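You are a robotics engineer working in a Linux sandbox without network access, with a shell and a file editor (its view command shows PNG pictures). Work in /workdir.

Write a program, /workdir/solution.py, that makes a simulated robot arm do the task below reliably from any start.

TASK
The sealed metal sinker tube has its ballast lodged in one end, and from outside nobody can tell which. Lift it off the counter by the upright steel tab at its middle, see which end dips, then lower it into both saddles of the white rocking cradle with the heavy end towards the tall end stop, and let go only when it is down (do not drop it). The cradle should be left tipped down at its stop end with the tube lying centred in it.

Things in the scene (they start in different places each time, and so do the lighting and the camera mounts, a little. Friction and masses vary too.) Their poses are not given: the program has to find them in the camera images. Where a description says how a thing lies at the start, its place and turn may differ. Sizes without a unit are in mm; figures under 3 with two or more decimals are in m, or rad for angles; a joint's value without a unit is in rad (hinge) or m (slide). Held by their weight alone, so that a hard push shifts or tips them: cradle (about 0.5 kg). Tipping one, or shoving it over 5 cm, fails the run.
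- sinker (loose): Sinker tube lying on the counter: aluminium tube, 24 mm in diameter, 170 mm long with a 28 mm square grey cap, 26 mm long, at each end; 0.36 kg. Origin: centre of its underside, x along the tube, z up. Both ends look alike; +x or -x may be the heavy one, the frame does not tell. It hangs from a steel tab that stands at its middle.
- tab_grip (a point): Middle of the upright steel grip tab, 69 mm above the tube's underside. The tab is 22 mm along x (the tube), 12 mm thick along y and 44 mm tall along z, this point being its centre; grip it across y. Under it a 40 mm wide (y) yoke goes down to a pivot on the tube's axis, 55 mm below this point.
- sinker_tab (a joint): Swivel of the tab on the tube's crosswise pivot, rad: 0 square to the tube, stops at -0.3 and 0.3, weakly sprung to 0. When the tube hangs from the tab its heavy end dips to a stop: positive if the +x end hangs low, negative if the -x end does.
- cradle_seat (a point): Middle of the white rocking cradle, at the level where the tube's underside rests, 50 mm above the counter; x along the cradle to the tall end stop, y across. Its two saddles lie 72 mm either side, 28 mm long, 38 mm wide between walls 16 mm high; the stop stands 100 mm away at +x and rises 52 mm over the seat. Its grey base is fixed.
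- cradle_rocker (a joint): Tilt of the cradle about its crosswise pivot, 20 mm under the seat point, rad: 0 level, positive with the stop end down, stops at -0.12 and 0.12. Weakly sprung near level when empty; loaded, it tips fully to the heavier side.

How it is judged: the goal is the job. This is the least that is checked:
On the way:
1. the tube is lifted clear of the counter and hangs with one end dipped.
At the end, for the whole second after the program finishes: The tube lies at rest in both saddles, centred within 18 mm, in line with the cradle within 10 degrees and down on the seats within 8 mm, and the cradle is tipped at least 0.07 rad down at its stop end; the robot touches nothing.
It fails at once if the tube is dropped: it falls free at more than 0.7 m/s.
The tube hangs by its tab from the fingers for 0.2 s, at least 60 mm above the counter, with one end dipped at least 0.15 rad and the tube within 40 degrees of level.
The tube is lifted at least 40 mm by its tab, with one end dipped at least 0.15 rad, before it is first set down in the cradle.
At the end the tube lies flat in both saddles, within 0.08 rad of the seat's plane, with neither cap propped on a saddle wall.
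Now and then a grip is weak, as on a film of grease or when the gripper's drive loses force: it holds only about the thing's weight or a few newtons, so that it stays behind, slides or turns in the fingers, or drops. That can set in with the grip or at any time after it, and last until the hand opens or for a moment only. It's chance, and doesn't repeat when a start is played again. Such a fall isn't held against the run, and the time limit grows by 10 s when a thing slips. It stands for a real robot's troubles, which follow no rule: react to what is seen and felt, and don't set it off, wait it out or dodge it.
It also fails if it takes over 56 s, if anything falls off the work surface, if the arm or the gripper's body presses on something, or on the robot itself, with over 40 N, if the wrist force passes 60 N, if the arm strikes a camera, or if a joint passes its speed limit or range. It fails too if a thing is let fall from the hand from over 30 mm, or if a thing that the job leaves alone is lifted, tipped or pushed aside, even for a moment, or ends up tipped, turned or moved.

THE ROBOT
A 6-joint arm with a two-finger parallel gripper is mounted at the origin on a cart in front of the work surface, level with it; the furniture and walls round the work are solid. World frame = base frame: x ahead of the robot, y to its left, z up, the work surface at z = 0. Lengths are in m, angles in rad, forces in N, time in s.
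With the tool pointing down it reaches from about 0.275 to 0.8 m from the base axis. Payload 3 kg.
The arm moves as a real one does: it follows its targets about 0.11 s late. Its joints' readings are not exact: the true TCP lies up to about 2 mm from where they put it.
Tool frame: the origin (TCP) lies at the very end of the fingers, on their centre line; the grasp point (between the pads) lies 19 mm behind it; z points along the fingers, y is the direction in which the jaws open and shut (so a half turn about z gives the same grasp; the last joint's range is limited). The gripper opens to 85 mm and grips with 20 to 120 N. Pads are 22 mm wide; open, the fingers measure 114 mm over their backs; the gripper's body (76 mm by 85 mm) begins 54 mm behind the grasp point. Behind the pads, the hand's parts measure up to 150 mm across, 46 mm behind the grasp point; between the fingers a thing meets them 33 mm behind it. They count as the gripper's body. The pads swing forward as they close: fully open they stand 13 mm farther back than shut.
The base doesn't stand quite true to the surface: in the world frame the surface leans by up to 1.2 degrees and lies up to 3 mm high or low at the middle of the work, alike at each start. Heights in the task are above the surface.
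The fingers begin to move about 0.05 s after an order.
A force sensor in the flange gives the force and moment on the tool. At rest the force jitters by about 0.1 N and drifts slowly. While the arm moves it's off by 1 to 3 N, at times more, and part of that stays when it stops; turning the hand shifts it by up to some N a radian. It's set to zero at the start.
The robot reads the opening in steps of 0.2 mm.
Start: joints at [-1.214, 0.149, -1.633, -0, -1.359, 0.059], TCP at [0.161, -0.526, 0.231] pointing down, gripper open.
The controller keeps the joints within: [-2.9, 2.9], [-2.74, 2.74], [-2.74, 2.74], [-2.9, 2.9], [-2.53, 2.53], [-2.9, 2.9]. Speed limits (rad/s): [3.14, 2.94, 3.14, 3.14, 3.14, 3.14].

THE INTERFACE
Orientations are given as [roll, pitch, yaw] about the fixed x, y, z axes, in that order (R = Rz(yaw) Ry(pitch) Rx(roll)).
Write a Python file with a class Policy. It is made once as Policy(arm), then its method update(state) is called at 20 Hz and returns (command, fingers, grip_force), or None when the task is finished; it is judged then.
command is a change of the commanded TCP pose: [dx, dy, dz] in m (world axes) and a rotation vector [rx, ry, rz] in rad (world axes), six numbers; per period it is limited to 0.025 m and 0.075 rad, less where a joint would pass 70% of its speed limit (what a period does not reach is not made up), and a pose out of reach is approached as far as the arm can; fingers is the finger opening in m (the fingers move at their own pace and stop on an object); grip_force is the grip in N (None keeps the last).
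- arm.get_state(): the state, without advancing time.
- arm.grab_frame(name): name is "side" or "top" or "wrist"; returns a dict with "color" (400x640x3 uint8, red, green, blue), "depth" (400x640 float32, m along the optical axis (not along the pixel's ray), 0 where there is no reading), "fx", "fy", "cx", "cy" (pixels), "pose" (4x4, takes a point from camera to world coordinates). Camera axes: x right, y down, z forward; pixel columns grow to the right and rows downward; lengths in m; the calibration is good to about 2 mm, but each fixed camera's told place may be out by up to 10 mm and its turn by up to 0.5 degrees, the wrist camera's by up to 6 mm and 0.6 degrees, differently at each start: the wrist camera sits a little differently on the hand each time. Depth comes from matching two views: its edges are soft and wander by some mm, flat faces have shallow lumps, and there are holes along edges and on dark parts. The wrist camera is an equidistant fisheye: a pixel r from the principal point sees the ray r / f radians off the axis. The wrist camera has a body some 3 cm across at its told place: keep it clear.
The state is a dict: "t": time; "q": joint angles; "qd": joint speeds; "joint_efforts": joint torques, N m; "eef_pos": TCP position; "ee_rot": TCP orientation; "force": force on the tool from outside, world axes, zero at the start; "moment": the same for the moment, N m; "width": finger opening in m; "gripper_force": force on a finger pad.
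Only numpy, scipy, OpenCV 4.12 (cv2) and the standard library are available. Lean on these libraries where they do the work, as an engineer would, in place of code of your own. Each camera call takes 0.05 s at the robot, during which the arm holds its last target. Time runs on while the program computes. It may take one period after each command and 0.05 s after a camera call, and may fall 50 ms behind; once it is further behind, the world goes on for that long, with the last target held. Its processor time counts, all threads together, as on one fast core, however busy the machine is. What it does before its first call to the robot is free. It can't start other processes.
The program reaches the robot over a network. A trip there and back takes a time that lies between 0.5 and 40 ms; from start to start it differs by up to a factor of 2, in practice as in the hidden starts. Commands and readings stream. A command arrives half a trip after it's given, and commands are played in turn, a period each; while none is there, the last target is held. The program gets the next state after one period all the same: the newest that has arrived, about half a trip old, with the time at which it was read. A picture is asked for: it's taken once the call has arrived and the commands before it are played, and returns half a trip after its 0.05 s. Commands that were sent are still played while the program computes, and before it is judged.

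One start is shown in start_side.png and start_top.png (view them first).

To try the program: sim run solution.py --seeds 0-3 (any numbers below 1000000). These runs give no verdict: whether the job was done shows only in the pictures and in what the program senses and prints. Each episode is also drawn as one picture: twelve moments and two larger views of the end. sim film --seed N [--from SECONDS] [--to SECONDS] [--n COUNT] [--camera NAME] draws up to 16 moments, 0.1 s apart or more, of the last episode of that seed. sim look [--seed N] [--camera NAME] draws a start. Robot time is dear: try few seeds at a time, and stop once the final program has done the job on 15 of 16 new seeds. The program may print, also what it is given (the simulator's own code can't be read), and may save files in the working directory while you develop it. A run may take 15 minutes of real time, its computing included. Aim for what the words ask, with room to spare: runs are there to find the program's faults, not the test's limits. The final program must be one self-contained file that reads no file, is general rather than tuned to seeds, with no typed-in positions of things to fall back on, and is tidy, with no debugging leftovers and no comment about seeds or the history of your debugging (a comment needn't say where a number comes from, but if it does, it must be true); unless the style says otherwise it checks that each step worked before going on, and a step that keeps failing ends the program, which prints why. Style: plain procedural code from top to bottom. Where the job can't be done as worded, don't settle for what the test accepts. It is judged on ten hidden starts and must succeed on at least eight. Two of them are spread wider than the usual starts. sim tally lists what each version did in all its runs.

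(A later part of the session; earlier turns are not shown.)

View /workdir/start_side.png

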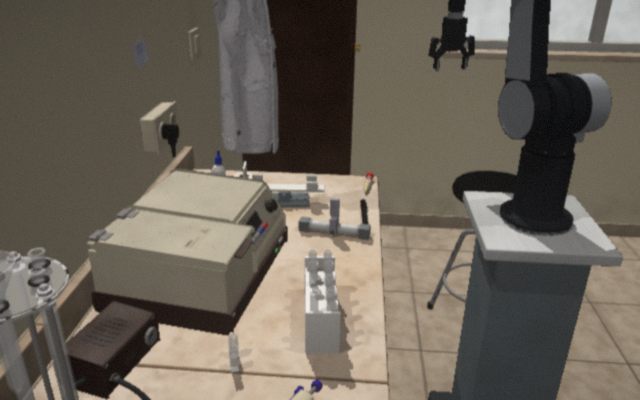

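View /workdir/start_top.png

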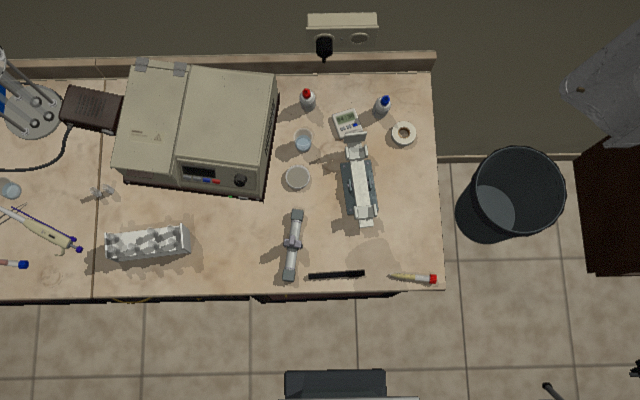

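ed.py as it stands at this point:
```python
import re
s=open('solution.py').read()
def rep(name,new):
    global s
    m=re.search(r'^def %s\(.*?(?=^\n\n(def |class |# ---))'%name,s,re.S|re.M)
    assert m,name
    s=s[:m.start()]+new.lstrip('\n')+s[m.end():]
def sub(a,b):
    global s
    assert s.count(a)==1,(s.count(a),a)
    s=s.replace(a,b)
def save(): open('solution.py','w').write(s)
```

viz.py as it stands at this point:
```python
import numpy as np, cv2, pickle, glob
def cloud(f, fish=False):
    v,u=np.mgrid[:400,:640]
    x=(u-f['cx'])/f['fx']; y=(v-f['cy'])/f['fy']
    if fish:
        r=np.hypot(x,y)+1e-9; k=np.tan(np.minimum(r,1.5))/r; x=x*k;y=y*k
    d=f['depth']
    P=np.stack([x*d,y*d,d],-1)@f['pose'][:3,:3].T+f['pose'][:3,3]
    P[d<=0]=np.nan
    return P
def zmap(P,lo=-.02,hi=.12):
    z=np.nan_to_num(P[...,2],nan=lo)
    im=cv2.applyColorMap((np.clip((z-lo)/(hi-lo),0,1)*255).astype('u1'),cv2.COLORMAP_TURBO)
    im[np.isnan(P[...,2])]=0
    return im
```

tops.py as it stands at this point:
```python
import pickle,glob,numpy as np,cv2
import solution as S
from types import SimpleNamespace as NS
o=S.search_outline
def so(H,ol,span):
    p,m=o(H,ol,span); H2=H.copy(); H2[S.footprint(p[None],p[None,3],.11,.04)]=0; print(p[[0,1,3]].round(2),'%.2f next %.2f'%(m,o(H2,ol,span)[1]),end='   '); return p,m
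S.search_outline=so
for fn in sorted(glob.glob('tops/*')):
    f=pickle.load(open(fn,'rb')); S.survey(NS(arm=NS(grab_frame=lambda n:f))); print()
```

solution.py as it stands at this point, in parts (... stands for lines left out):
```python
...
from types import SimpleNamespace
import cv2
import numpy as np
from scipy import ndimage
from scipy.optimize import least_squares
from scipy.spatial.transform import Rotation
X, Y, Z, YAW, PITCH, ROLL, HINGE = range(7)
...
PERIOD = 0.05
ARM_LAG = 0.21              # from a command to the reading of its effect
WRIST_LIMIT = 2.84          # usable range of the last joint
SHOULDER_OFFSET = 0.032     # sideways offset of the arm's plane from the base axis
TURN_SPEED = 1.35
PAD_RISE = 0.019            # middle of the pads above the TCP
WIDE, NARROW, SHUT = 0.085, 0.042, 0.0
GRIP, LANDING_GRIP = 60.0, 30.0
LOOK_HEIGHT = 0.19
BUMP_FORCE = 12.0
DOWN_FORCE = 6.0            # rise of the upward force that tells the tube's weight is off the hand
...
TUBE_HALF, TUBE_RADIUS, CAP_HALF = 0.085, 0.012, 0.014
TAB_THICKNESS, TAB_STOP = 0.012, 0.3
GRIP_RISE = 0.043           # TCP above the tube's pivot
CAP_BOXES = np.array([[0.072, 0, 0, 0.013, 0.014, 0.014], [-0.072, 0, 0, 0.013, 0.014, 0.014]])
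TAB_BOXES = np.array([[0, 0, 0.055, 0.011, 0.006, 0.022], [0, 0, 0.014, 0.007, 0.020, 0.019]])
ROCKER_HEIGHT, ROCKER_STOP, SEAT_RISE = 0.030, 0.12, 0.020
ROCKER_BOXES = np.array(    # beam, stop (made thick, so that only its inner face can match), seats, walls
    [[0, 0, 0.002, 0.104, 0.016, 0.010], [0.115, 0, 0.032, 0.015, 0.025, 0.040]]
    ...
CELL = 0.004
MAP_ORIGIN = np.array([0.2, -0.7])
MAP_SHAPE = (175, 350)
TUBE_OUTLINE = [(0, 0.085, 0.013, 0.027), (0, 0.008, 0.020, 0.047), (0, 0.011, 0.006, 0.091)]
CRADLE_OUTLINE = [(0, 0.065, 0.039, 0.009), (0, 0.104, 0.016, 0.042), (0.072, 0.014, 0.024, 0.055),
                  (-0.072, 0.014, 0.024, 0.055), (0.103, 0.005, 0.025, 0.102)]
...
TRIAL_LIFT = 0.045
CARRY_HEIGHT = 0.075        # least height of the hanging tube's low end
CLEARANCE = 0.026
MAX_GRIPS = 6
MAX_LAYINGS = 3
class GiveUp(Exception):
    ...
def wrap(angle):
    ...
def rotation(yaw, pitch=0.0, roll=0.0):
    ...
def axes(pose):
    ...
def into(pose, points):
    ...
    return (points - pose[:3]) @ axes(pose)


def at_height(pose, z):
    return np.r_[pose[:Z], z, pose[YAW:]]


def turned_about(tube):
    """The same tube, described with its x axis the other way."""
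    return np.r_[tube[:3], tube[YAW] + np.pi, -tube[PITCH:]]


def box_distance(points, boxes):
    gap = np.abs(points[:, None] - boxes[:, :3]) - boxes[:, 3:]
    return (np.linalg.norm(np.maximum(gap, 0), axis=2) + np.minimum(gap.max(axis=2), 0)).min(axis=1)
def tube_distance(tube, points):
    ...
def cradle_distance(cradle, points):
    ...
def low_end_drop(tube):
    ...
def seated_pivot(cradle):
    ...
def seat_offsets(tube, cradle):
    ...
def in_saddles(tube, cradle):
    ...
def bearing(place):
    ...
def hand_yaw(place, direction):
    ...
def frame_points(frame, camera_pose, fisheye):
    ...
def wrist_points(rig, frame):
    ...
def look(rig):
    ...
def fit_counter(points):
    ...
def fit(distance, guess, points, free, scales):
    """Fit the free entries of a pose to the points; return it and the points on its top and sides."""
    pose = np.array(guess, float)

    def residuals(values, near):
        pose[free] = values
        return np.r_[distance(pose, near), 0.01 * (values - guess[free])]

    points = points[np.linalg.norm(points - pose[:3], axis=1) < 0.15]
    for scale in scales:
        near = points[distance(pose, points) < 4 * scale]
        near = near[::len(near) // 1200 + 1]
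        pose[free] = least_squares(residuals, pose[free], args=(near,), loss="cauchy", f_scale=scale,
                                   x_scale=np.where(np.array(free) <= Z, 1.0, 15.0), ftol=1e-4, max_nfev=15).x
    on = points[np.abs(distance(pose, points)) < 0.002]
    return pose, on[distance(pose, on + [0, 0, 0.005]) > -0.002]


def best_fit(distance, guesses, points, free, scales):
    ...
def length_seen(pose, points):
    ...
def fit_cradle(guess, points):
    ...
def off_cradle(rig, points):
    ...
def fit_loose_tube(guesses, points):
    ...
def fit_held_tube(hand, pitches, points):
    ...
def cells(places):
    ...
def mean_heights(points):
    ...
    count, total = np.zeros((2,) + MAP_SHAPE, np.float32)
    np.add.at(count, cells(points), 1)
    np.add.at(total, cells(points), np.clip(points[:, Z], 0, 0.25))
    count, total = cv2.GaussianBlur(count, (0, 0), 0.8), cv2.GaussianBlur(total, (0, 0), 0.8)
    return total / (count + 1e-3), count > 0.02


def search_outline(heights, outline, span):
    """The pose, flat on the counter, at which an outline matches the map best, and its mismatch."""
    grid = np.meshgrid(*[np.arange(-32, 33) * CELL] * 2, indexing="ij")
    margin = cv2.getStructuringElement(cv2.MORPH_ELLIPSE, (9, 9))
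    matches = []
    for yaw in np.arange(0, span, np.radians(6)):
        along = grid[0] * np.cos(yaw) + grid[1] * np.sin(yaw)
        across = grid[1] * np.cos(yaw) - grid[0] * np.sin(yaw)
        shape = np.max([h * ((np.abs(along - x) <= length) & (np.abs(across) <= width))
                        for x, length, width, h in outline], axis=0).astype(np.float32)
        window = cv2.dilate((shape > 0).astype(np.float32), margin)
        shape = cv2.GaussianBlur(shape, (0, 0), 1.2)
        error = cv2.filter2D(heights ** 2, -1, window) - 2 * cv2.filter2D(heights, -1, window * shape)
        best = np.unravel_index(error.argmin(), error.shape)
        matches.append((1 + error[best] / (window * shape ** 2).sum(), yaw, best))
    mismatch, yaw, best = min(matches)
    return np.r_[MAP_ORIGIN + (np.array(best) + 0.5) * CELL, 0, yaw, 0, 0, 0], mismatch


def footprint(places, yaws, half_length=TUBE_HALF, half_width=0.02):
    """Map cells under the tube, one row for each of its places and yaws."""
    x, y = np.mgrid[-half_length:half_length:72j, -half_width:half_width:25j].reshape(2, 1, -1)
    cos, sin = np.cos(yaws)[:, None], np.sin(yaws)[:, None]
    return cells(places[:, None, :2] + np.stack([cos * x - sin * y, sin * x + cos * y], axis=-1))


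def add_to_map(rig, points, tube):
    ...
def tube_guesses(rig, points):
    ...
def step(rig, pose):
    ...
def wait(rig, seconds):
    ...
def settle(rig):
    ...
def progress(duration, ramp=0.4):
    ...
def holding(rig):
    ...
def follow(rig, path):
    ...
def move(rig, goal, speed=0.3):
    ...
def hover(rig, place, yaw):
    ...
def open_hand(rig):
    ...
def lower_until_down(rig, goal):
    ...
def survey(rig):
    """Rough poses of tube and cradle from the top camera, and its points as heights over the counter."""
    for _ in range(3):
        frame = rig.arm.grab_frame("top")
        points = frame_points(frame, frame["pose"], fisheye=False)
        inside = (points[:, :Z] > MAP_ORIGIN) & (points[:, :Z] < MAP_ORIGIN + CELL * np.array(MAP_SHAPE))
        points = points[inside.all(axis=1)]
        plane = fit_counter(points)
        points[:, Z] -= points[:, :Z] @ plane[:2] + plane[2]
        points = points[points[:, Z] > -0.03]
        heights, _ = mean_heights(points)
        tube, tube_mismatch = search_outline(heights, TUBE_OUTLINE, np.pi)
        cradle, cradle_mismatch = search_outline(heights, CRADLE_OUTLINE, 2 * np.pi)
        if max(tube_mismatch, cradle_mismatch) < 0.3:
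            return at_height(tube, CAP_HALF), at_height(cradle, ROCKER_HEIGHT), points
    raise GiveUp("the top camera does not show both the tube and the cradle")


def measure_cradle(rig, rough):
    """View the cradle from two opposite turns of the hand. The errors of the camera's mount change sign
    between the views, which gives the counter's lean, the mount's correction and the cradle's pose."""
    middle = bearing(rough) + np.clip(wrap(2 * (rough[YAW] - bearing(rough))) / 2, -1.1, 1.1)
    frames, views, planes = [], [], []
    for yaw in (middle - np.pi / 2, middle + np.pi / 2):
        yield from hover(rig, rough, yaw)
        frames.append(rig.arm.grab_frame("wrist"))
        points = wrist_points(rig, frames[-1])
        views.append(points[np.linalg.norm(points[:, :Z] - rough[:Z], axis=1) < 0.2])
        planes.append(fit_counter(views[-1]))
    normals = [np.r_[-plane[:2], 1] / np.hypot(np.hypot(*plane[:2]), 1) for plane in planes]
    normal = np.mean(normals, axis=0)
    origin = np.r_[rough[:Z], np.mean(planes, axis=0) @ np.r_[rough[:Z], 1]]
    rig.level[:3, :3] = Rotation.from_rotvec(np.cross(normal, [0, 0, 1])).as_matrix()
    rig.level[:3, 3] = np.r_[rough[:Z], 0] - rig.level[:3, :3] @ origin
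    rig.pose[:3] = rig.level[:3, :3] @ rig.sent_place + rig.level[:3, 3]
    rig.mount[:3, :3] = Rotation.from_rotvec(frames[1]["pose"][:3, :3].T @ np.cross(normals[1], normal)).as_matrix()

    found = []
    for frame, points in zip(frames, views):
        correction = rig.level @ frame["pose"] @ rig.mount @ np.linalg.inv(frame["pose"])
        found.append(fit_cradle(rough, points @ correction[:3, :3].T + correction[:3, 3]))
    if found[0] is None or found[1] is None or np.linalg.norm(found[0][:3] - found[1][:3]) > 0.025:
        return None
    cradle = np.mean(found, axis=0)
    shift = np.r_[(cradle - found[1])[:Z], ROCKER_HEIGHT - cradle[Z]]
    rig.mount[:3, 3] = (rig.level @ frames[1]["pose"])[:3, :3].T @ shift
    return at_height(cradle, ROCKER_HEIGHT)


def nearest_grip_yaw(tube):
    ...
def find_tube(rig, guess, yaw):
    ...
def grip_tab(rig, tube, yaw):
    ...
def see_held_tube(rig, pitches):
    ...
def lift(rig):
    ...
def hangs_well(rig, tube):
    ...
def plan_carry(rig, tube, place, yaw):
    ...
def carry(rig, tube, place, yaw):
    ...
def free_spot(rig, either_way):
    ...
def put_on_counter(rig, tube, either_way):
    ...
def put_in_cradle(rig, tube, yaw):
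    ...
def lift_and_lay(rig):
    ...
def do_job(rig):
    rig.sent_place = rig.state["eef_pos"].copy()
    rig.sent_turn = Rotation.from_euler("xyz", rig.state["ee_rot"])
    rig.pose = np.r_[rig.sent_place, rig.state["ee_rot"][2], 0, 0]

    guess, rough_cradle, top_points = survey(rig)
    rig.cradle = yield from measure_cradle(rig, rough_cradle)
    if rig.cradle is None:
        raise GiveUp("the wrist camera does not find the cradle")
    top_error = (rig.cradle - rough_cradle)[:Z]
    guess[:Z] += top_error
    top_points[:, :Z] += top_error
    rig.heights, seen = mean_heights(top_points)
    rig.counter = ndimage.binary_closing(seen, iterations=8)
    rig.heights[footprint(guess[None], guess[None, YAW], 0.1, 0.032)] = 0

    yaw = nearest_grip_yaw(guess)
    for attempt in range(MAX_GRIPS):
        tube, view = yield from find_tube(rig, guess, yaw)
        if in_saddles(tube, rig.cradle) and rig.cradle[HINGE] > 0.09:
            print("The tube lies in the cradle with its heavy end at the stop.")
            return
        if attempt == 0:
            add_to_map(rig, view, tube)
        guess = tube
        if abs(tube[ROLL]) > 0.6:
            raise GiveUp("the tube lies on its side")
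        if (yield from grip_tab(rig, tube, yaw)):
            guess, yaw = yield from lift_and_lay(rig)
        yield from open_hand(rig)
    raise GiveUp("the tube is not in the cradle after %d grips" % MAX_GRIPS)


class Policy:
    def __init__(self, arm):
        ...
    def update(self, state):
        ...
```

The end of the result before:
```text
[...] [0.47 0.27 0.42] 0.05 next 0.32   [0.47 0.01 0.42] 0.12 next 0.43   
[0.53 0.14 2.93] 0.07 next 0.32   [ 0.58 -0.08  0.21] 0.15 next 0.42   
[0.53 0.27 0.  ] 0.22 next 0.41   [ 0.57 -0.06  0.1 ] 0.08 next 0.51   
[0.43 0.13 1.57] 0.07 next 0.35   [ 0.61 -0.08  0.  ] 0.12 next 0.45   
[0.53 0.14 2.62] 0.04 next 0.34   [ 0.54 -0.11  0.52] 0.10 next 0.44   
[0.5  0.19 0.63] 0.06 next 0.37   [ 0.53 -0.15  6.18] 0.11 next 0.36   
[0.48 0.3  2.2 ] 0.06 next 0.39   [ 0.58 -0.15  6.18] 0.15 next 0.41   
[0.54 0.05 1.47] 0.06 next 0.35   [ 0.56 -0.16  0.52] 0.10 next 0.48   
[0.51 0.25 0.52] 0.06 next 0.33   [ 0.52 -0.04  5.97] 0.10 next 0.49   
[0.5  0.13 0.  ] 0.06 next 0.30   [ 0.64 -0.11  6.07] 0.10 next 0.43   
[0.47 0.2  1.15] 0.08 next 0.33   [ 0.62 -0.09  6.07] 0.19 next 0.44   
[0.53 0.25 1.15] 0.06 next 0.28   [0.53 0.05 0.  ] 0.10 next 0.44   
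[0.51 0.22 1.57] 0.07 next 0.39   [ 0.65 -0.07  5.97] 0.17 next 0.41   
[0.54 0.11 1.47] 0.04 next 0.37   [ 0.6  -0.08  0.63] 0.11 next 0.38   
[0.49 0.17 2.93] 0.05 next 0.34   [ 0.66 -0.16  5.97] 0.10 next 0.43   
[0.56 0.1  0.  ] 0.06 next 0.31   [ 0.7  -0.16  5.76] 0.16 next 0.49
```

```bash
cd /workdir; python3 - <<'E'
import ed
from ed import rep,sub
rep('search_outline','''
def search_outline(heights, outline, span):
    """The pose, flat on the counter, at which an outline matches the map best, and its mismatch.
    The rim round the outline should be bare, but a tall neighbour there counts no more than a low one."""
    grid = np.meshgrid(*[np.arange(-32, 33) * CELL] * 2, indexing="ij")
    margin = cv2.getStructuringElement(cv2.MORPH_ELLIPSE, (11, 11))
    matches = []
    for yaw in np.arange(0, span, np.radians(6)):
        along = grid[0] * np.cos(yaw) + grid[1] * np.sin(yaw)
        across = grid[1] * np.cos(yaw) - grid[0] * np.sin(yaw)
        shape = np.max([h * ((np.abs(along - x) <= length) & (np.abs(across) <= width))
                        for x, length, width, h in outline], axis=0).astype(np.float32)
        body = (shape > 0).astype(np.float32)
        rim = cv2.dilate(body, margin) - cv2.dilate(body, None)
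        shape = cv2.GaussianBlur(shape, (0, 0), 1.2) * body
        error = (cv2.filter2D(heights ** 2, -1, body) - 2 * cv2.filter2D(heights, -1, shape)
                 + cv2.filter2D(np.minimum(heights, 0.04) ** 2, -1, rim))
        best = np.unravel_index(error.argmin(), error.shape)
        matches.append((1 + error[best] / (shape ** 2).sum(), yaw, best))
    mismatch, yaw, best = min(matches)
    return np.r_[MAP_ORIGIN + (np.array(best) + 0.5) * CELL, 0, yaw, 0, 0, 0], mismatch
''')
sub('''    on = points[np.abs(distance(pose, points)) < 0.002]
''','''    pose[PITCH:] = wrap(pose[PITCH:])
    on = points[np.abs(distance(pose, points)) < 0.002]
''')
sub('''    found = []
    for frame, points in zip(frames, views):
        correction = rig.level @ frame["pose"] @ rig.mount @ np.linalg.inv(frame["pose"])
        found.append(fit_cradle(rough, points @ correction[:3, :3].T + correction[:3, 3]))
    if found[0] is None or found[1] is None or np.linalg.norm(found[0][:3] - found[1][:3]) > 0.025:
        return None
''','''    corrections = [rig.level @ frame["pose"] @ rig.mount @ np.linalg.inv(frame["pose"]) for frame in frames]
    views = [points @ correction[:3, :3].T + correction[:3, 3] for points, correction in zip(views, corrections)]
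    for guess in (rough, turned_about(rough)):
        found = [fit_cradle(guess, points) for points in views]
        if found[0] is not None and found[1] is not None and np.linalg.norm(found[0][:3] - found[1][:3]) < 0.025:
            break
    else:
        raise GiveUp("the wrist camera does not find the cradle")
''')
sub('''    if rig.cradle is None:
        raise GiveUp("the wrist camera does not find the cradle")
''','')
sub('''def turned_about(tube):
    """The same tube, described with its x axis the other way."""
    return np.r_[tube[:3], tube[YAW] + np.pi, -tube[PITCH:]]''','''def turned_about(pose):
    """The pose with its x axis the other way; the tube looks the same in both."""
    return np.r_[pose[:3], pose[YAW] + np.pi, -pose[PITCH:]]''')
ed.save()
E
python3 tops.py
```

```text
[0.51 0.17 0.52] 0.24 next 0.40   [ 0.66 -0.08  5.97] 0.13 next 0.46   
[ 0.49 -0.01  0.94] 0.09 next 0.32   [ 0.6  -0.12  6.07] 0.12 next 0.41   
[0.43 0.13 1.36] 0.06 next 0.41   [ 0.52 -0.09  0.  ] 0.11 next 0.38   
[0.5  0.17 1.68] 0.11 next 0.36   [ 0.49 -0.18  6.18] 0.10 next 0.44   
[0.6  0.15 2.51] 0.15 next 0.37   [ 0.63 -0.05  0.21] 0.17 next 0.38   
[0.55 0.07 1.68] 0.08 next 0.39   [ 0.66 -0.13  0.52] 0.13 next 0.42   
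[0.47 0.21 1.15] 0.06 next 0.36   [ 0.55 -0.01  5.86] 0.10 next 0.45   
[0.55 0.17 1.99] 0.08 next 0.39   [0.51 0.01 6.07] 0.12 next 0.45   
[0.47 0.22 2.3 ] 0.05 next 0.33   [ 0.64 -0.13  6.07] 0.14 next 0.47   
[0.52 0.13 2.93] 0.05 next 0.36   [ 0.62 -0.03  0.1 ] 0.13 next 0.43   
[0.55 0.14 1.68] 0.09 next 0.40   [ 0.6  -0.09  0.1 ] 0.11 next 0.34   
[0.46 0.19 1.36] 0.07 next 0.32   [0.5  0.01 5.97] 0.08 next 0.48   
[0.51 0.13 0.31] 0.07 next 0.38   [0.53 0.01 6.18] 0.10 next 0.39   
[0.45 0.17 1.78] 0.10 next 0.33   [ 0.61 -0.15  0.42] 0.09 next 0.44   
[0.47 0.27 0.42] 0.05 next 0.31   [0.47 0.01 0.42] 0.10 next 0.43   
[0.53 0.14 2.93] 0.07 next 0.32   [ 0.57 -0.08  0.21] 0.13 next 0.43   
[0.53 0.27 0.  ] 0.28 next 0.41   [ 0.57 -0.06  0.1 ] 0.08 next 0.34   
[0.43 0.13 1.57] 0.07 next 0.36   [ 0.61 -0.08  0.  ] 0.10 next 0.43   
[0.53 0.14 2.62] 0.04 next 0.33   [ 0.54 -0.11  0.52] 0.09 next 0.43   
[0.5  0.19 0.63] 0.06 next 0.39   [ 0.53 -0.15  6.18] 0.10 next 0.33   
[0.48 0.3  2.2 ] 0.06 next 0.38   [ 0.58 -0.15  6.18] 0.12 next 0.40   
[0.54 0.05 1.47] 0.06 next 0.37   [ 0.56 -0.16  0.52] 0.09 next 0.47   
[0.51 0.25 0.52] 0.06 next 0.33   [ 0.52 -0.04  5.97] 0.09 next 0.47   
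[0.5  0.13 0.  ] 0.06 next 0.30   [ 0.64 -0.11  6.07] 0.10 next 0.42   
[0.47 0.19 1.15] 0.07 next 0.33   [ 0.61 -0.09  6.07] 0.15 next 0.43   
[0.53 0.25 1.15] 0.06 next 0.29   [0.53 0.05 0.  ] 0.10 next 0.44   
[0.51 0.22 1.57] 0.06 next 0.41   [ 0.64 -0.07  5.97] 0.13 next 0.41   
[0.54 0.11 1.47] 0.04 next 0.40   [ 0.59 -0.08  0.63] 0.09 next 0.37   
[0.49 0.17 2.93] 0.05 next 0.34   [ 0.66 -0.16  5.97] 0.08 next 0.42   
[0.56 0.1  3.04] 0.06 next 0.32   [ 0.7  -0.16  5.76] 0.12 next 0.49
```

```bash
cd /workdir; python3 - <<'E'
from viz import *
fs=sorted(glob.glob('tops/*'));rows=[]
for i in (0,16,4):
    f=pickle.load(open(fs[i],'rb'));P=cloud(f)
    c=lambda im:cv2.resize(im[130:290,170:420],None,fx=3,fy=3,interpolation=cv2.INTER_NEAREST)
    rows.append(np.hstack([c(f['color'][...,::-1]),c(zmap(P))]))
cv2.imwrite('m.png',np.vstack(rows))
E
```

View /workdir/m.png

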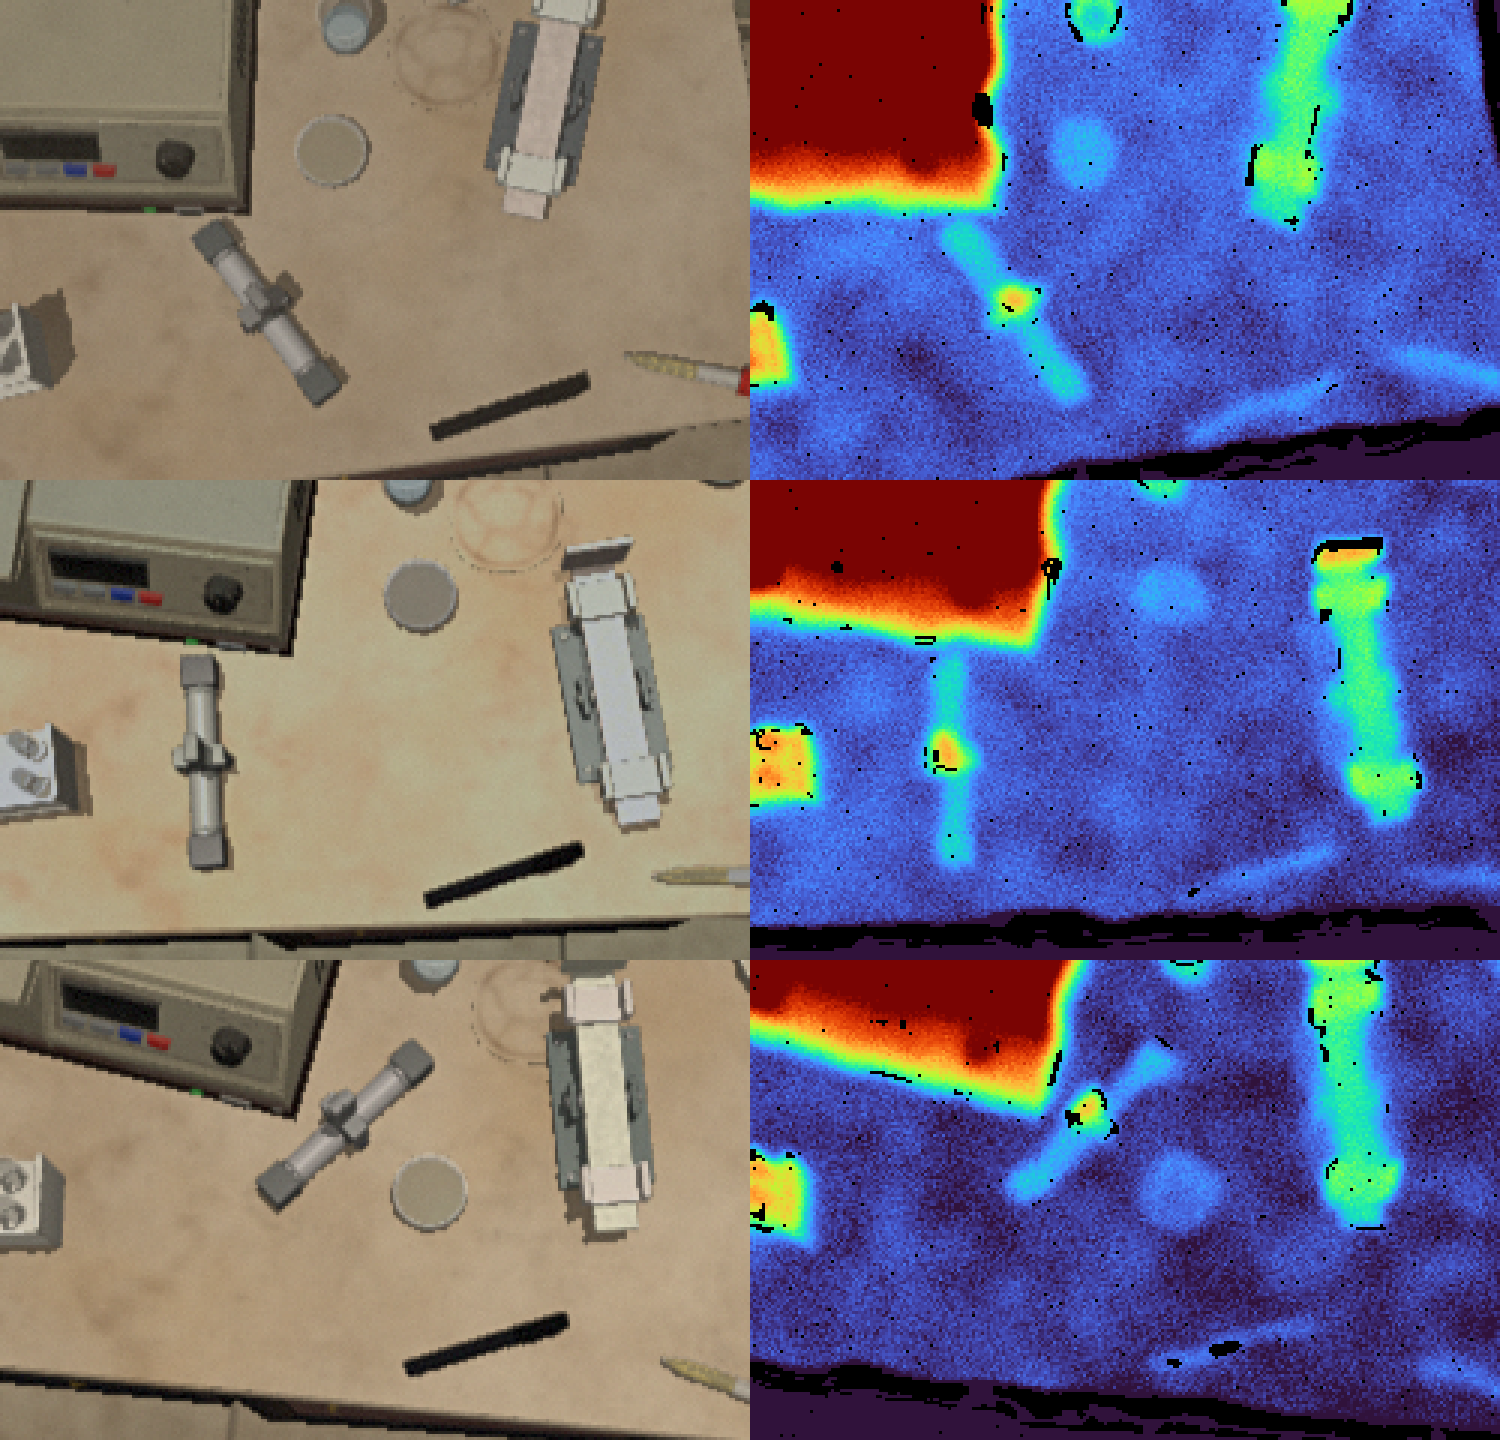

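```bash
cd /workdir; python3 - <<'E'
import ed
from ed import rep,sub
sub("but a tall neighbour there counts no more than a low one.","except where something tall stands close by.")
sub("    matches = []\n","    clutter = np.minimum(heights, np.where(ndimage.maximum_filter(heights, 17) > 0.11, 0.012, 0.04)).astype(np.float32)\n    matches = []\n")
sub("cv2.filter2D(np.minimum(heights, 0.04) ** 2, -1, rim)","cv2.filter2D(clutter ** 2, -1, rim)")
sub("cradle_mismatch) < 0.3:","cradle_mismatch) < 0.35:")
ed.save()
E
python3 tops.py | awk '{print}' | sed -n '1p;5p;17p;24p;26p'; python3 tops.py | sed 's/.*\] \(0...\) next \(0...\)   \[.*\] \(0...\) next \(0...\).*/\1 \2 \3 \4/' | python3 -c "
import sys,numpy as np;a=np.loadtxt(sys.stdin);print(a.max(0),a.min(0))"
for s in $(seq 100 129); do p=$(sim look --seed $s --camera top | sed 's/picture: //'); echo $s $p; done > looks.txt
python3 - <<'E'
from viz import *
fs=sorted(glob.glob('tops/*'));L=[l.split() for l in open('looks.txt')]
for i in (0,16,4,29,25,1):
    c=pickle.load(open(fs[i],'rb'))['color'][...,::-1].astype(float)
    print(i,min((round(np.abs(cv2.imread(p)-c).mean(),1),s) for s,p in L))
E
```

```text
[0.52 0.17 0.52] 0.08 next 0.36   [ 0.66 -0.08  5.97] 0.13 next 0.39   
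[0.6  0.15 2.51] 0.08 next 0.36   [ 0.63 -0.05  0.21] 0.17 next 0.38   
[0.53 0.27 0.  ] 0.09 next 0.40   [ 0.57 -0.06  0.1 ] 0.08 next 0.31   
[0.5  0.13 0.  ] 0.06 next 0.30   [ 0.64 -0.11  6.07] 0.10 next 0.42   
[0.53 0.25 1.15] 0.06 next 0.29   [0.53 0.05 0.  ] 0.10 next 0.41   
[0.11 0.41 0.17 0.47] [0.04 0.29 0.08 0.31]
0 (np.float64(2.1), '121')
16 (np.float64(2.1), '105')
4 (np.float64(2.0), '104')
29 (np.float64(2.1), '113')
25 (np.float64(2.1), '126')
1 (np.float64(2.0), '106')
```

```bash
cd /workdir; rm logs/*; cat solution.py dbg_tail.py > dbg.py; for s in 104-106 113 121 126; do sim run dbg.py --seeds $s; done | grep -v -e open_hand -e "in hand" -e "printed" -e measure_cr| cut -c1-190
```

```text
seed 104: ran (29.0 s, 1.22 s of it while the program computed)
  peaks (forces smoothed over 0.04 s; joint_speed as a share of its limit): {'wrist_N': 36.15, 'joint_speed': 0.47}
     9.58 find_tube -> (array([ 0.6039,  0.1463,  0.0134,  2.4299, -0.001 ,  0.0083, -0.0163]), 'arr(85114, 3)') | hand [ 0.604   0.1462  0.19   -0.6283] w 0.0850 g 0 F [-0.9  0.2 -0.1]
    11.32 grip_tab -> False | hand [ 0.6039  0.1463  0.093  -0.7117] w 0.0420 g 1 F [-11.3 -19.7   5.4]
    12.82 find_tube -> (array([ 0.6035,  0.1463,  0.0135,  2.4308, -0.0024, -0.0122, -0.0194]), 'arr(85071, 3)') | hand [ 0.6039  0.1463  0.19   -0.6283] w 0.0850 g 0 F [0.4 1.4 0.3]
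    14.57 grip_tab -> False | hand [ 0.6035  0.1463  0.093  -0.7108] w 0.0420 g 0 F [-12.5 -18.3   4.7]
    16.07 find_tube -> (array([ 0.6037,  0.1461,  0.0135,  2.4327, -0.0004, -0.0217, -0.0196]), 'arr(84991, 3)') | hand [ 0.6035  0.1463  0.19   -0.6283] w 0.0850 g 0 F [-0.3  1.3 -0.2]
    17.82 grip_tab -> False | hand [ 0.6037  0.1461  0.093  -0.7089] w 0.0420 g 1 F [ -5.6 -10.3   3.4]
    19.32 find_tube -> (array([ 0.6037,  0.1463,  0.0136,  2.4264, -0.0015, -0.0125, -0.0147]), 'arr(84902, 3)') | hand [ 0.6037  0.1461  0.19   -0.6283] w 0.0850 g 0 F [-0.5  0.2 -0.6]
    21.07 grip_tab -> False | hand [ 0.6037  0.1463  0.0931 -0.7152] w 0.0420 g 1 F [-12.3 -18.6   6.4]
    22.57 find_tube -> (array([ 0.6039,  0.1458,  0.0134,  2.426 , -0.0004, -0.0114, -0.0241]), 'arr(85054, 3)') | hand [ 0.6037  0.1463  0.19   -0.6283] w 0.0850 g 0 F [-0.3  1.1  0.7]
    24.31 grip_tab -> False | hand [ 0.6039  0.1458  0.093  -0.7156] w 0.0420 g 1 F [ -8.4 -16.4   6.3]
    25.81 find_tube -> (array([ 0.604 ,  0.1459,  0.0135,  2.4332, -0.0012, -0.0114, -0.0259]), 'arr(85118, 3)') | hand [ 0.6039  0.1458  0.19   -0.6283] w 0.0850 g 0 F [-0.1  1.1 -1.6]
    27.61 grip_tab -> False | hand [ 0.604   0.1459  0.0892 -0.7084] w 0.0420 g 1 F [-14.8 -23.8   6.9]
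    Giving up: the tube is not in the cradle after 6 grips
    log logs/276492.pkl
seed 105: ran (36.77 s, 3.07 s of it while the program computed)
  peaks (forces smoothed over 0.04 s; joint_speed as a share of its limit): {'wrist_N': 23.56, 'joint_speed': 0.57}
     8.68 find_tube -> (array([0.5202, 0.2584, 0.0127, 0.0504, 0.002 , 0.0168, 0.0124]), 'arr(76627, 3)') | hand [0.5191 0.2626 0.19   0.    ] w 0.0850 g 0 F [-2.6 -1.9 -0.4]
    11.21 grip_tab -> True | hand [0.5202 0.2584 0.0557 0.0504] w 0.0112 g 63 F [-2.8 -1.2  6.8]
    13.08 see_held_tube -> [ 0.5535  0.2597  0.0702  0.0504 -0.3512  0.      0.3547] | hand [0.5202 0.2584 0.102  0.0504] w 0.0112 g 61 F [-3.  -1.8 -3.9]
    13.08 free_spot -> (array([0.5202, 0.2584]), np.float64(0.05041235867314353)) | hand [0.5202 0.2584 0.102  0.0504] w 0.0112 g 61 F [-3.  -1.8 -3.9]
    15.13 lower_until_down -> None | hand [0.5202 0.2584 0.0564 0.0504] w 0.0112 g 65 F [-5.8 -2.1 22.6]
    15.71 see_held_tube -> [ 0.5193  0.2581  0.0131  0.0504  0.0077  0.     -0.0442] | hand [0.5202 0.2584 0.0564 0.0504] w 0.0112 g 65 F [-5.7 -2.  22.9]
    19.91 find_tube -> (array([ 0.5222,  0.2586,  0.0127,  0.0652,  0.0036, -0.0268,  0.0789]), 'arr(73780, 3)') | hand [0.5193 0.2581 0.19   3.192 ] w 0.0850 g 0 F [ 2.7 -3.4 -0.9]
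    22.43 grip_tab -> True | hand [0.5189 0.2595 0.0556 3.2068] w 0.0112 g 63 F [ 1.1 -2.4  4. ]
    24.66 see_held_tube -> [0.5186 0.2586 0.0601 3.2068 0.2304 0.     0.2852] | hand [0.5189 0.2595 0.102  3.2068] w 0.0112 g 62 F [ 1.9 -4.2 -3.3]
    28.86 carry -> True | hand [ 0.5672 -0.0688  0.203   0.1428] w 0.0112 g 62 F [-3.  -1.5 -4.8]
    29.61 see_held_tube -> [ 0.5675 -0.0686  0.1617  0.1428  0.2342  0.      0.3161] | hand [ 0.5672 -0.0688  0.203   0.1428] w 0.0112 g 62 F [-3.6 -2.  -3.7]
    32.86 lower_until_down -> None | hand [ 0.5668 -0.0688  0.1064  0.1428] w 0.0112 g 64 F [-5.4 -0.8  8.7]
    33.50 see_held_tube -> [ 0.5664 -0.0689  0.0643  0.1428  0.1299  0.      0.1433] | hand [ 0.5668 -0.0688  0.1064  0.1428] w 0.0112 g 64 F [-5.1 -0.8  8.9]
    35.25 find_tube -> (array([ 0.5686, -0.0682,  0.0636,  0.149 ,  0.1235,  0.0001,  0.0476]), 'arr(67219, 3)') | hand [ 0.5664 -0.0689  0.19    0.1428] w 0.0850 g 0 F [-3.1 -1.7 -0.4]
          seat offs mm [[1.4, 0.8, 0.1], [1.4, -0.1, -0.1]] tilt 0.124
    The tube lies in the cradle with its heavy end at the stop.
    log logs/290513.pkl
seed 106: ran (22.17 s, 2.24 s of it while the program computed)
  peaks (forces smoothed over 0.04 s; joint_speed as a share of its limit): {'wrist_N': 8.63, 'joint_speed': 0.46}
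     7.70 find_tube -> (array([ 0.4949, -0.0015,  0.0136,  0.9316,  0.0035, -0.0175,  0.0257]), 'arr(65139, 3)') | hand [ 0.4997 -0.0034  0.19    0.9425] w 0.0850 g 0 F [-1.1 -3.9  0.4]
    10.28 grip_tab -> True | hand [ 0.4949 -0.0015  0.0566  0.9316] w 0.0110 g 63 F [-0.7 -5.   9. ]
    12.00 see_held_tube -> [ 0.4941 -0.0022  0.0587  0.9316  0.3089  0.      0.3148] | hand [ 0.4949 -0.0015  0.102   0.9316] w 0.0110 g 61 F [-1.5 -4.1 -3.3]
    14.50 carry -> True | hand [ 0.6076 -0.1163  0.2104 -0.218 ] w 0.0110 g 61 F [-2.4 -1.7 -2.8]
    15.12 see_held_tube -> [ 0.6054 -0.1167  0.1684 -0.218   0.3094  0.      0.2924] | hand [ 0.6076 -0.1163  0.2104 -0.218 ] w 0.0110 g 61 F [-1.5 -1.6 -2.8]
    18.43 lower_until_down -> None | hand [ 0.6097 -0.1167  0.1071 -0.218 ] w 0.0110 g 63 F [-3.9  0.2  7.5]
    19.04 see_held_tube -> [ 0.6081 -0.1164  0.0636 -0.218   0.1248  0.      0.1151] | hand [ 0.6097 -0.1167  0.1071 -0.218 ] w 0.0110 g 63 F [-3.8  0.2  7.7]
    20.69 find_tube -> (array([ 0.6086, -0.1163,  0.0636, -0.2189,  0.1215,  0.0081,  0.0347]), 'arr(67325, 3)') | hand [ 0.6081 -0.1164  0.19   -0.218 ] w 0.0850 g 0 F [-1.8 -1.5 -0.2]
          seat offs mm [[0.8, 0.2, 0.2], [0.8, 0.3, -0.3]] tilt 0.125
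    The tube lies in the cradle with its heavy end at the stop.
    log logs/267652.pkl
seed 104 drawn, picture: /workdir/pics/film_53_104.png
seed 105 drawn, picture: /workdir/pics/film_53_105.png
seed 106 drawn, picture: /workdir/pics/film_53_106.png
3 run
seed 113: ran (23.72 s, 2.03 s of it while the program computed)
  peaks (forces smoothed over 0.04 s; joint_speed as a share of its limit): {'wrist_N': 7.08, 'joint_speed': 0.56}
     8.41 find_tube -> (array([ 0.5481,  0.0958,  0.013 ,  3.0935, -0.0045, -0.0236, -0.0005]), 'arr(76258, 3)') | hand [ 0.5485  0.094   0.19   -0.1047] w 0.0850 g 0 F [-2.7  0.2  0.5]
    10.94 grip_tab -> True | hand [ 0.5481  0.0958  0.056  -0.0481] w 0.0112 g 63 F [-3.6  1.4  7.3]
    12.66 see_held_tube -> [ 0.5475  0.0956  0.0589 -0.0481  0.3186  0.      0.3057] | hand [ 0.5481  0.0958  0.102  -0.0481] w 0.0112 g 62 F [-3.1 -0.3 -2.8]
    15.91 carry -> True | hand [ 0.688  -0.1641  0.211  -0.5467] w 0.0112 g 62 F [-2.4  0.2 -2.9]
    16.49 see_held_tube -> [ 0.6872 -0.1646  0.1677 -0.5467  0.3189  0.      0.3043] | hand [ 0.688  -0.1641  0.211  -0.5467] w 0.0112 g 62 F [-2.2  0.6 -3.9]
    19.94 lower_until_down -> None | hand [ 0.6884 -0.1644  0.1072 -0.5467] w 0.0112 g 63 F [-4.1  1.8  5.2]
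    20.55 see_held_tube -> [ 0.6879 -0.1643  0.0636 -0.5467  0.1247  0.      0.0956] | hand [ 0.6884 -0.1644  0.1072 -0.5467] w 0.0112 g 63 F [-4.2  1.4  5.6]
    22.20 find_tube -> (array([ 0.6888, -0.1646,  0.0634, -0.5539,  0.1223,  0.0153,  0.0579]), 'arr(59594, 3)') | hand [ 0.6879 -0.1643  0.19   -0.5467] w 0.0850 g 0 F [-2.5  0.9  0.1]
          seat offs mm [[0.9, -0.5, -0.1], [0.9, 0.5, -0.3]] tilt 0.124
    The tube lies in the cradle with its heavy end at the stop.
    log logs/313858.pkl
seed 113 drawn, picture: /workdir/pics/film_54_113.png
1 run
seed 121: ran (23.74 s, 1.92 s of it while the program computed)
  peaks (forces smoothed over 0.04 s; joint_speed as a share of its limit): {'wrist_N': 6.55, 'joint_speed': 0.51}
     8.03 find_tube -> (array([ 0.5218,  0.1822,  0.0132,  0.5077,  0.005 ,  0.0047, -0.0008]), 'arr(69357, 3)') | hand [0.5225 0.1858 0.19   0.5236] w 0.0850 g 0 F [ 1.3 -0.6  0. ]
    10.56 grip_tab -> True | hand [0.5218 0.1822 0.0562 0.5077] w 0.0110 g 63 F [-0.4 -0.1  6. ]
    12.36 see_held_tube -> [0.5215 0.1817 0.0586 0.5077 0.3157 0.     0.3175] | hand [0.5218 0.1822 0.102  0.5077] w 0.0110 g 62 F [ 0.8  0.1 -3.4]
    15.96 carry -> True | hand [ 0.6704 -0.0676  0.2111 -0.3418] w 0.0110 g 62 F [ 0.  -1.4 -3.5]
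    16.49 see_held_tube -> [ 0.6703 -0.0688  0.1675 -0.3418  0.3134  0.      0.3248] | hand [ 0.6704 -0.0676  0.2111 -0.3418] w 0.0110 g 62 F [ 0.1 -1.7 -3.8]
    19.99 lower_until_down -> None | hand [ 0.6701 -0.0674  0.107  -0.3418] w 0.0110 g 63 F [-1.1 -2.9  5.8]
    20.62 see_held_tube -> [ 0.6695 -0.0672  0.0635 -0.3418  0.1248  0.      0.0838] | hand [ 0.6701 -0.0674  0.107  -0.3418] w 0.0110 g 63 F [-1.  -3.   6.4]
    22.27 find_tube -> (array([ 0.6704, -0.0673,  0.0635, -0.3381,  0.1236,  0.0074,  0.0533]), 'arr(72280, 3)') | hand [ 0.6695 -0.0672  0.19   -0.3418] w 0.0850 g 0 F [ 0.1 -0.9 -0.2]
          seat offs mm [[-0.2, 0.5, -0.2], [-0.2, 0.0, -0.4]] tilt 0.125
    The tube lies in the cradle with its heavy end at the stop.
    log logs/262992.pkl
seed 121 drawn, picture: /workdir/pics/film_55_121.png
1 run
seed 126: ran (22.76 s, 2.23 s of it while the program computed)
  peaks (forces smoothed over 0.04 s; joint_speed as a share of its limit): {'wrist_N': 11.06, 'joint_speed': 0.44}
     8.26 find_tube -> (array([0.5244, 0.2473, 0.0133, 1.1286, 0.0005, 0.0191, 0.0078]), 'arr(63292, 3)') | hand [0.5147 0.2516 0.19   1.1519] w 0.0850 g 0 F [-0.5  0.5 -0.1]
    10.79 grip_tab -> True | hand [0.5244 0.2473 0.0563 1.1286] w 0.0112 g 64 F [ 0.2 -0.2  7.1]
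    12.47 see_held_tube -> [0.5238 0.2457 0.0602 1.1286 0.313  0.     0.2829] | hand [0.5244 0.2473 0.102  1.1286] w 0.0112 g 62 F [-1.   0.2 -3.6]
    15.12 carry -> True | hand [0.5188 0.0478 0.2093 0.0391] w 0.0112 g 62 F [ 0.4  0.7 -3.1]
    15.68 see_held_tube -> [0.5181 0.0475 0.1675 0.0391 0.312  0.     0.303 ] | hand [0.5188 0.0478 0.2093 0.0391] w 0.0112 g 62 F [-0.1  0.5 -2.2]
    18.98 lower_until_down -> None | hand [0.5195 0.0478 0.1068 0.0391] w 0.0112 g 65 F [-2.5 -2.8 11.8]
    19.59 see_held_tube -> [0.5181 0.0471 0.0647 0.0391 0.1283 0.     0.083 ] | hand [0.5195 0.0478 0.1068 0.0391] w 0.0112 g 65 F [-1.9 -2.8 11.3]
    21.24 find_tube -> (array([0.5197, 0.0476, 0.0639, 0.0398, 0.1212, 0.012 , 0.0499]), 'arr(70529, 3)') | hand [0.5181 0.0471 0.19   0.0391] w 0.0850 g 0 F [0.1 0.8 0.2]
          seat offs mm [[0.8, -0.2, 0.3], [0.8, -0.3, 0.3]] tilt 0.121
    The tube lies in the cradle with its heavy end at the stop.
    log logs/308774.pkl
seed 126 drawn, picture: /workdir/pics/film_56_126.png
1 run
```

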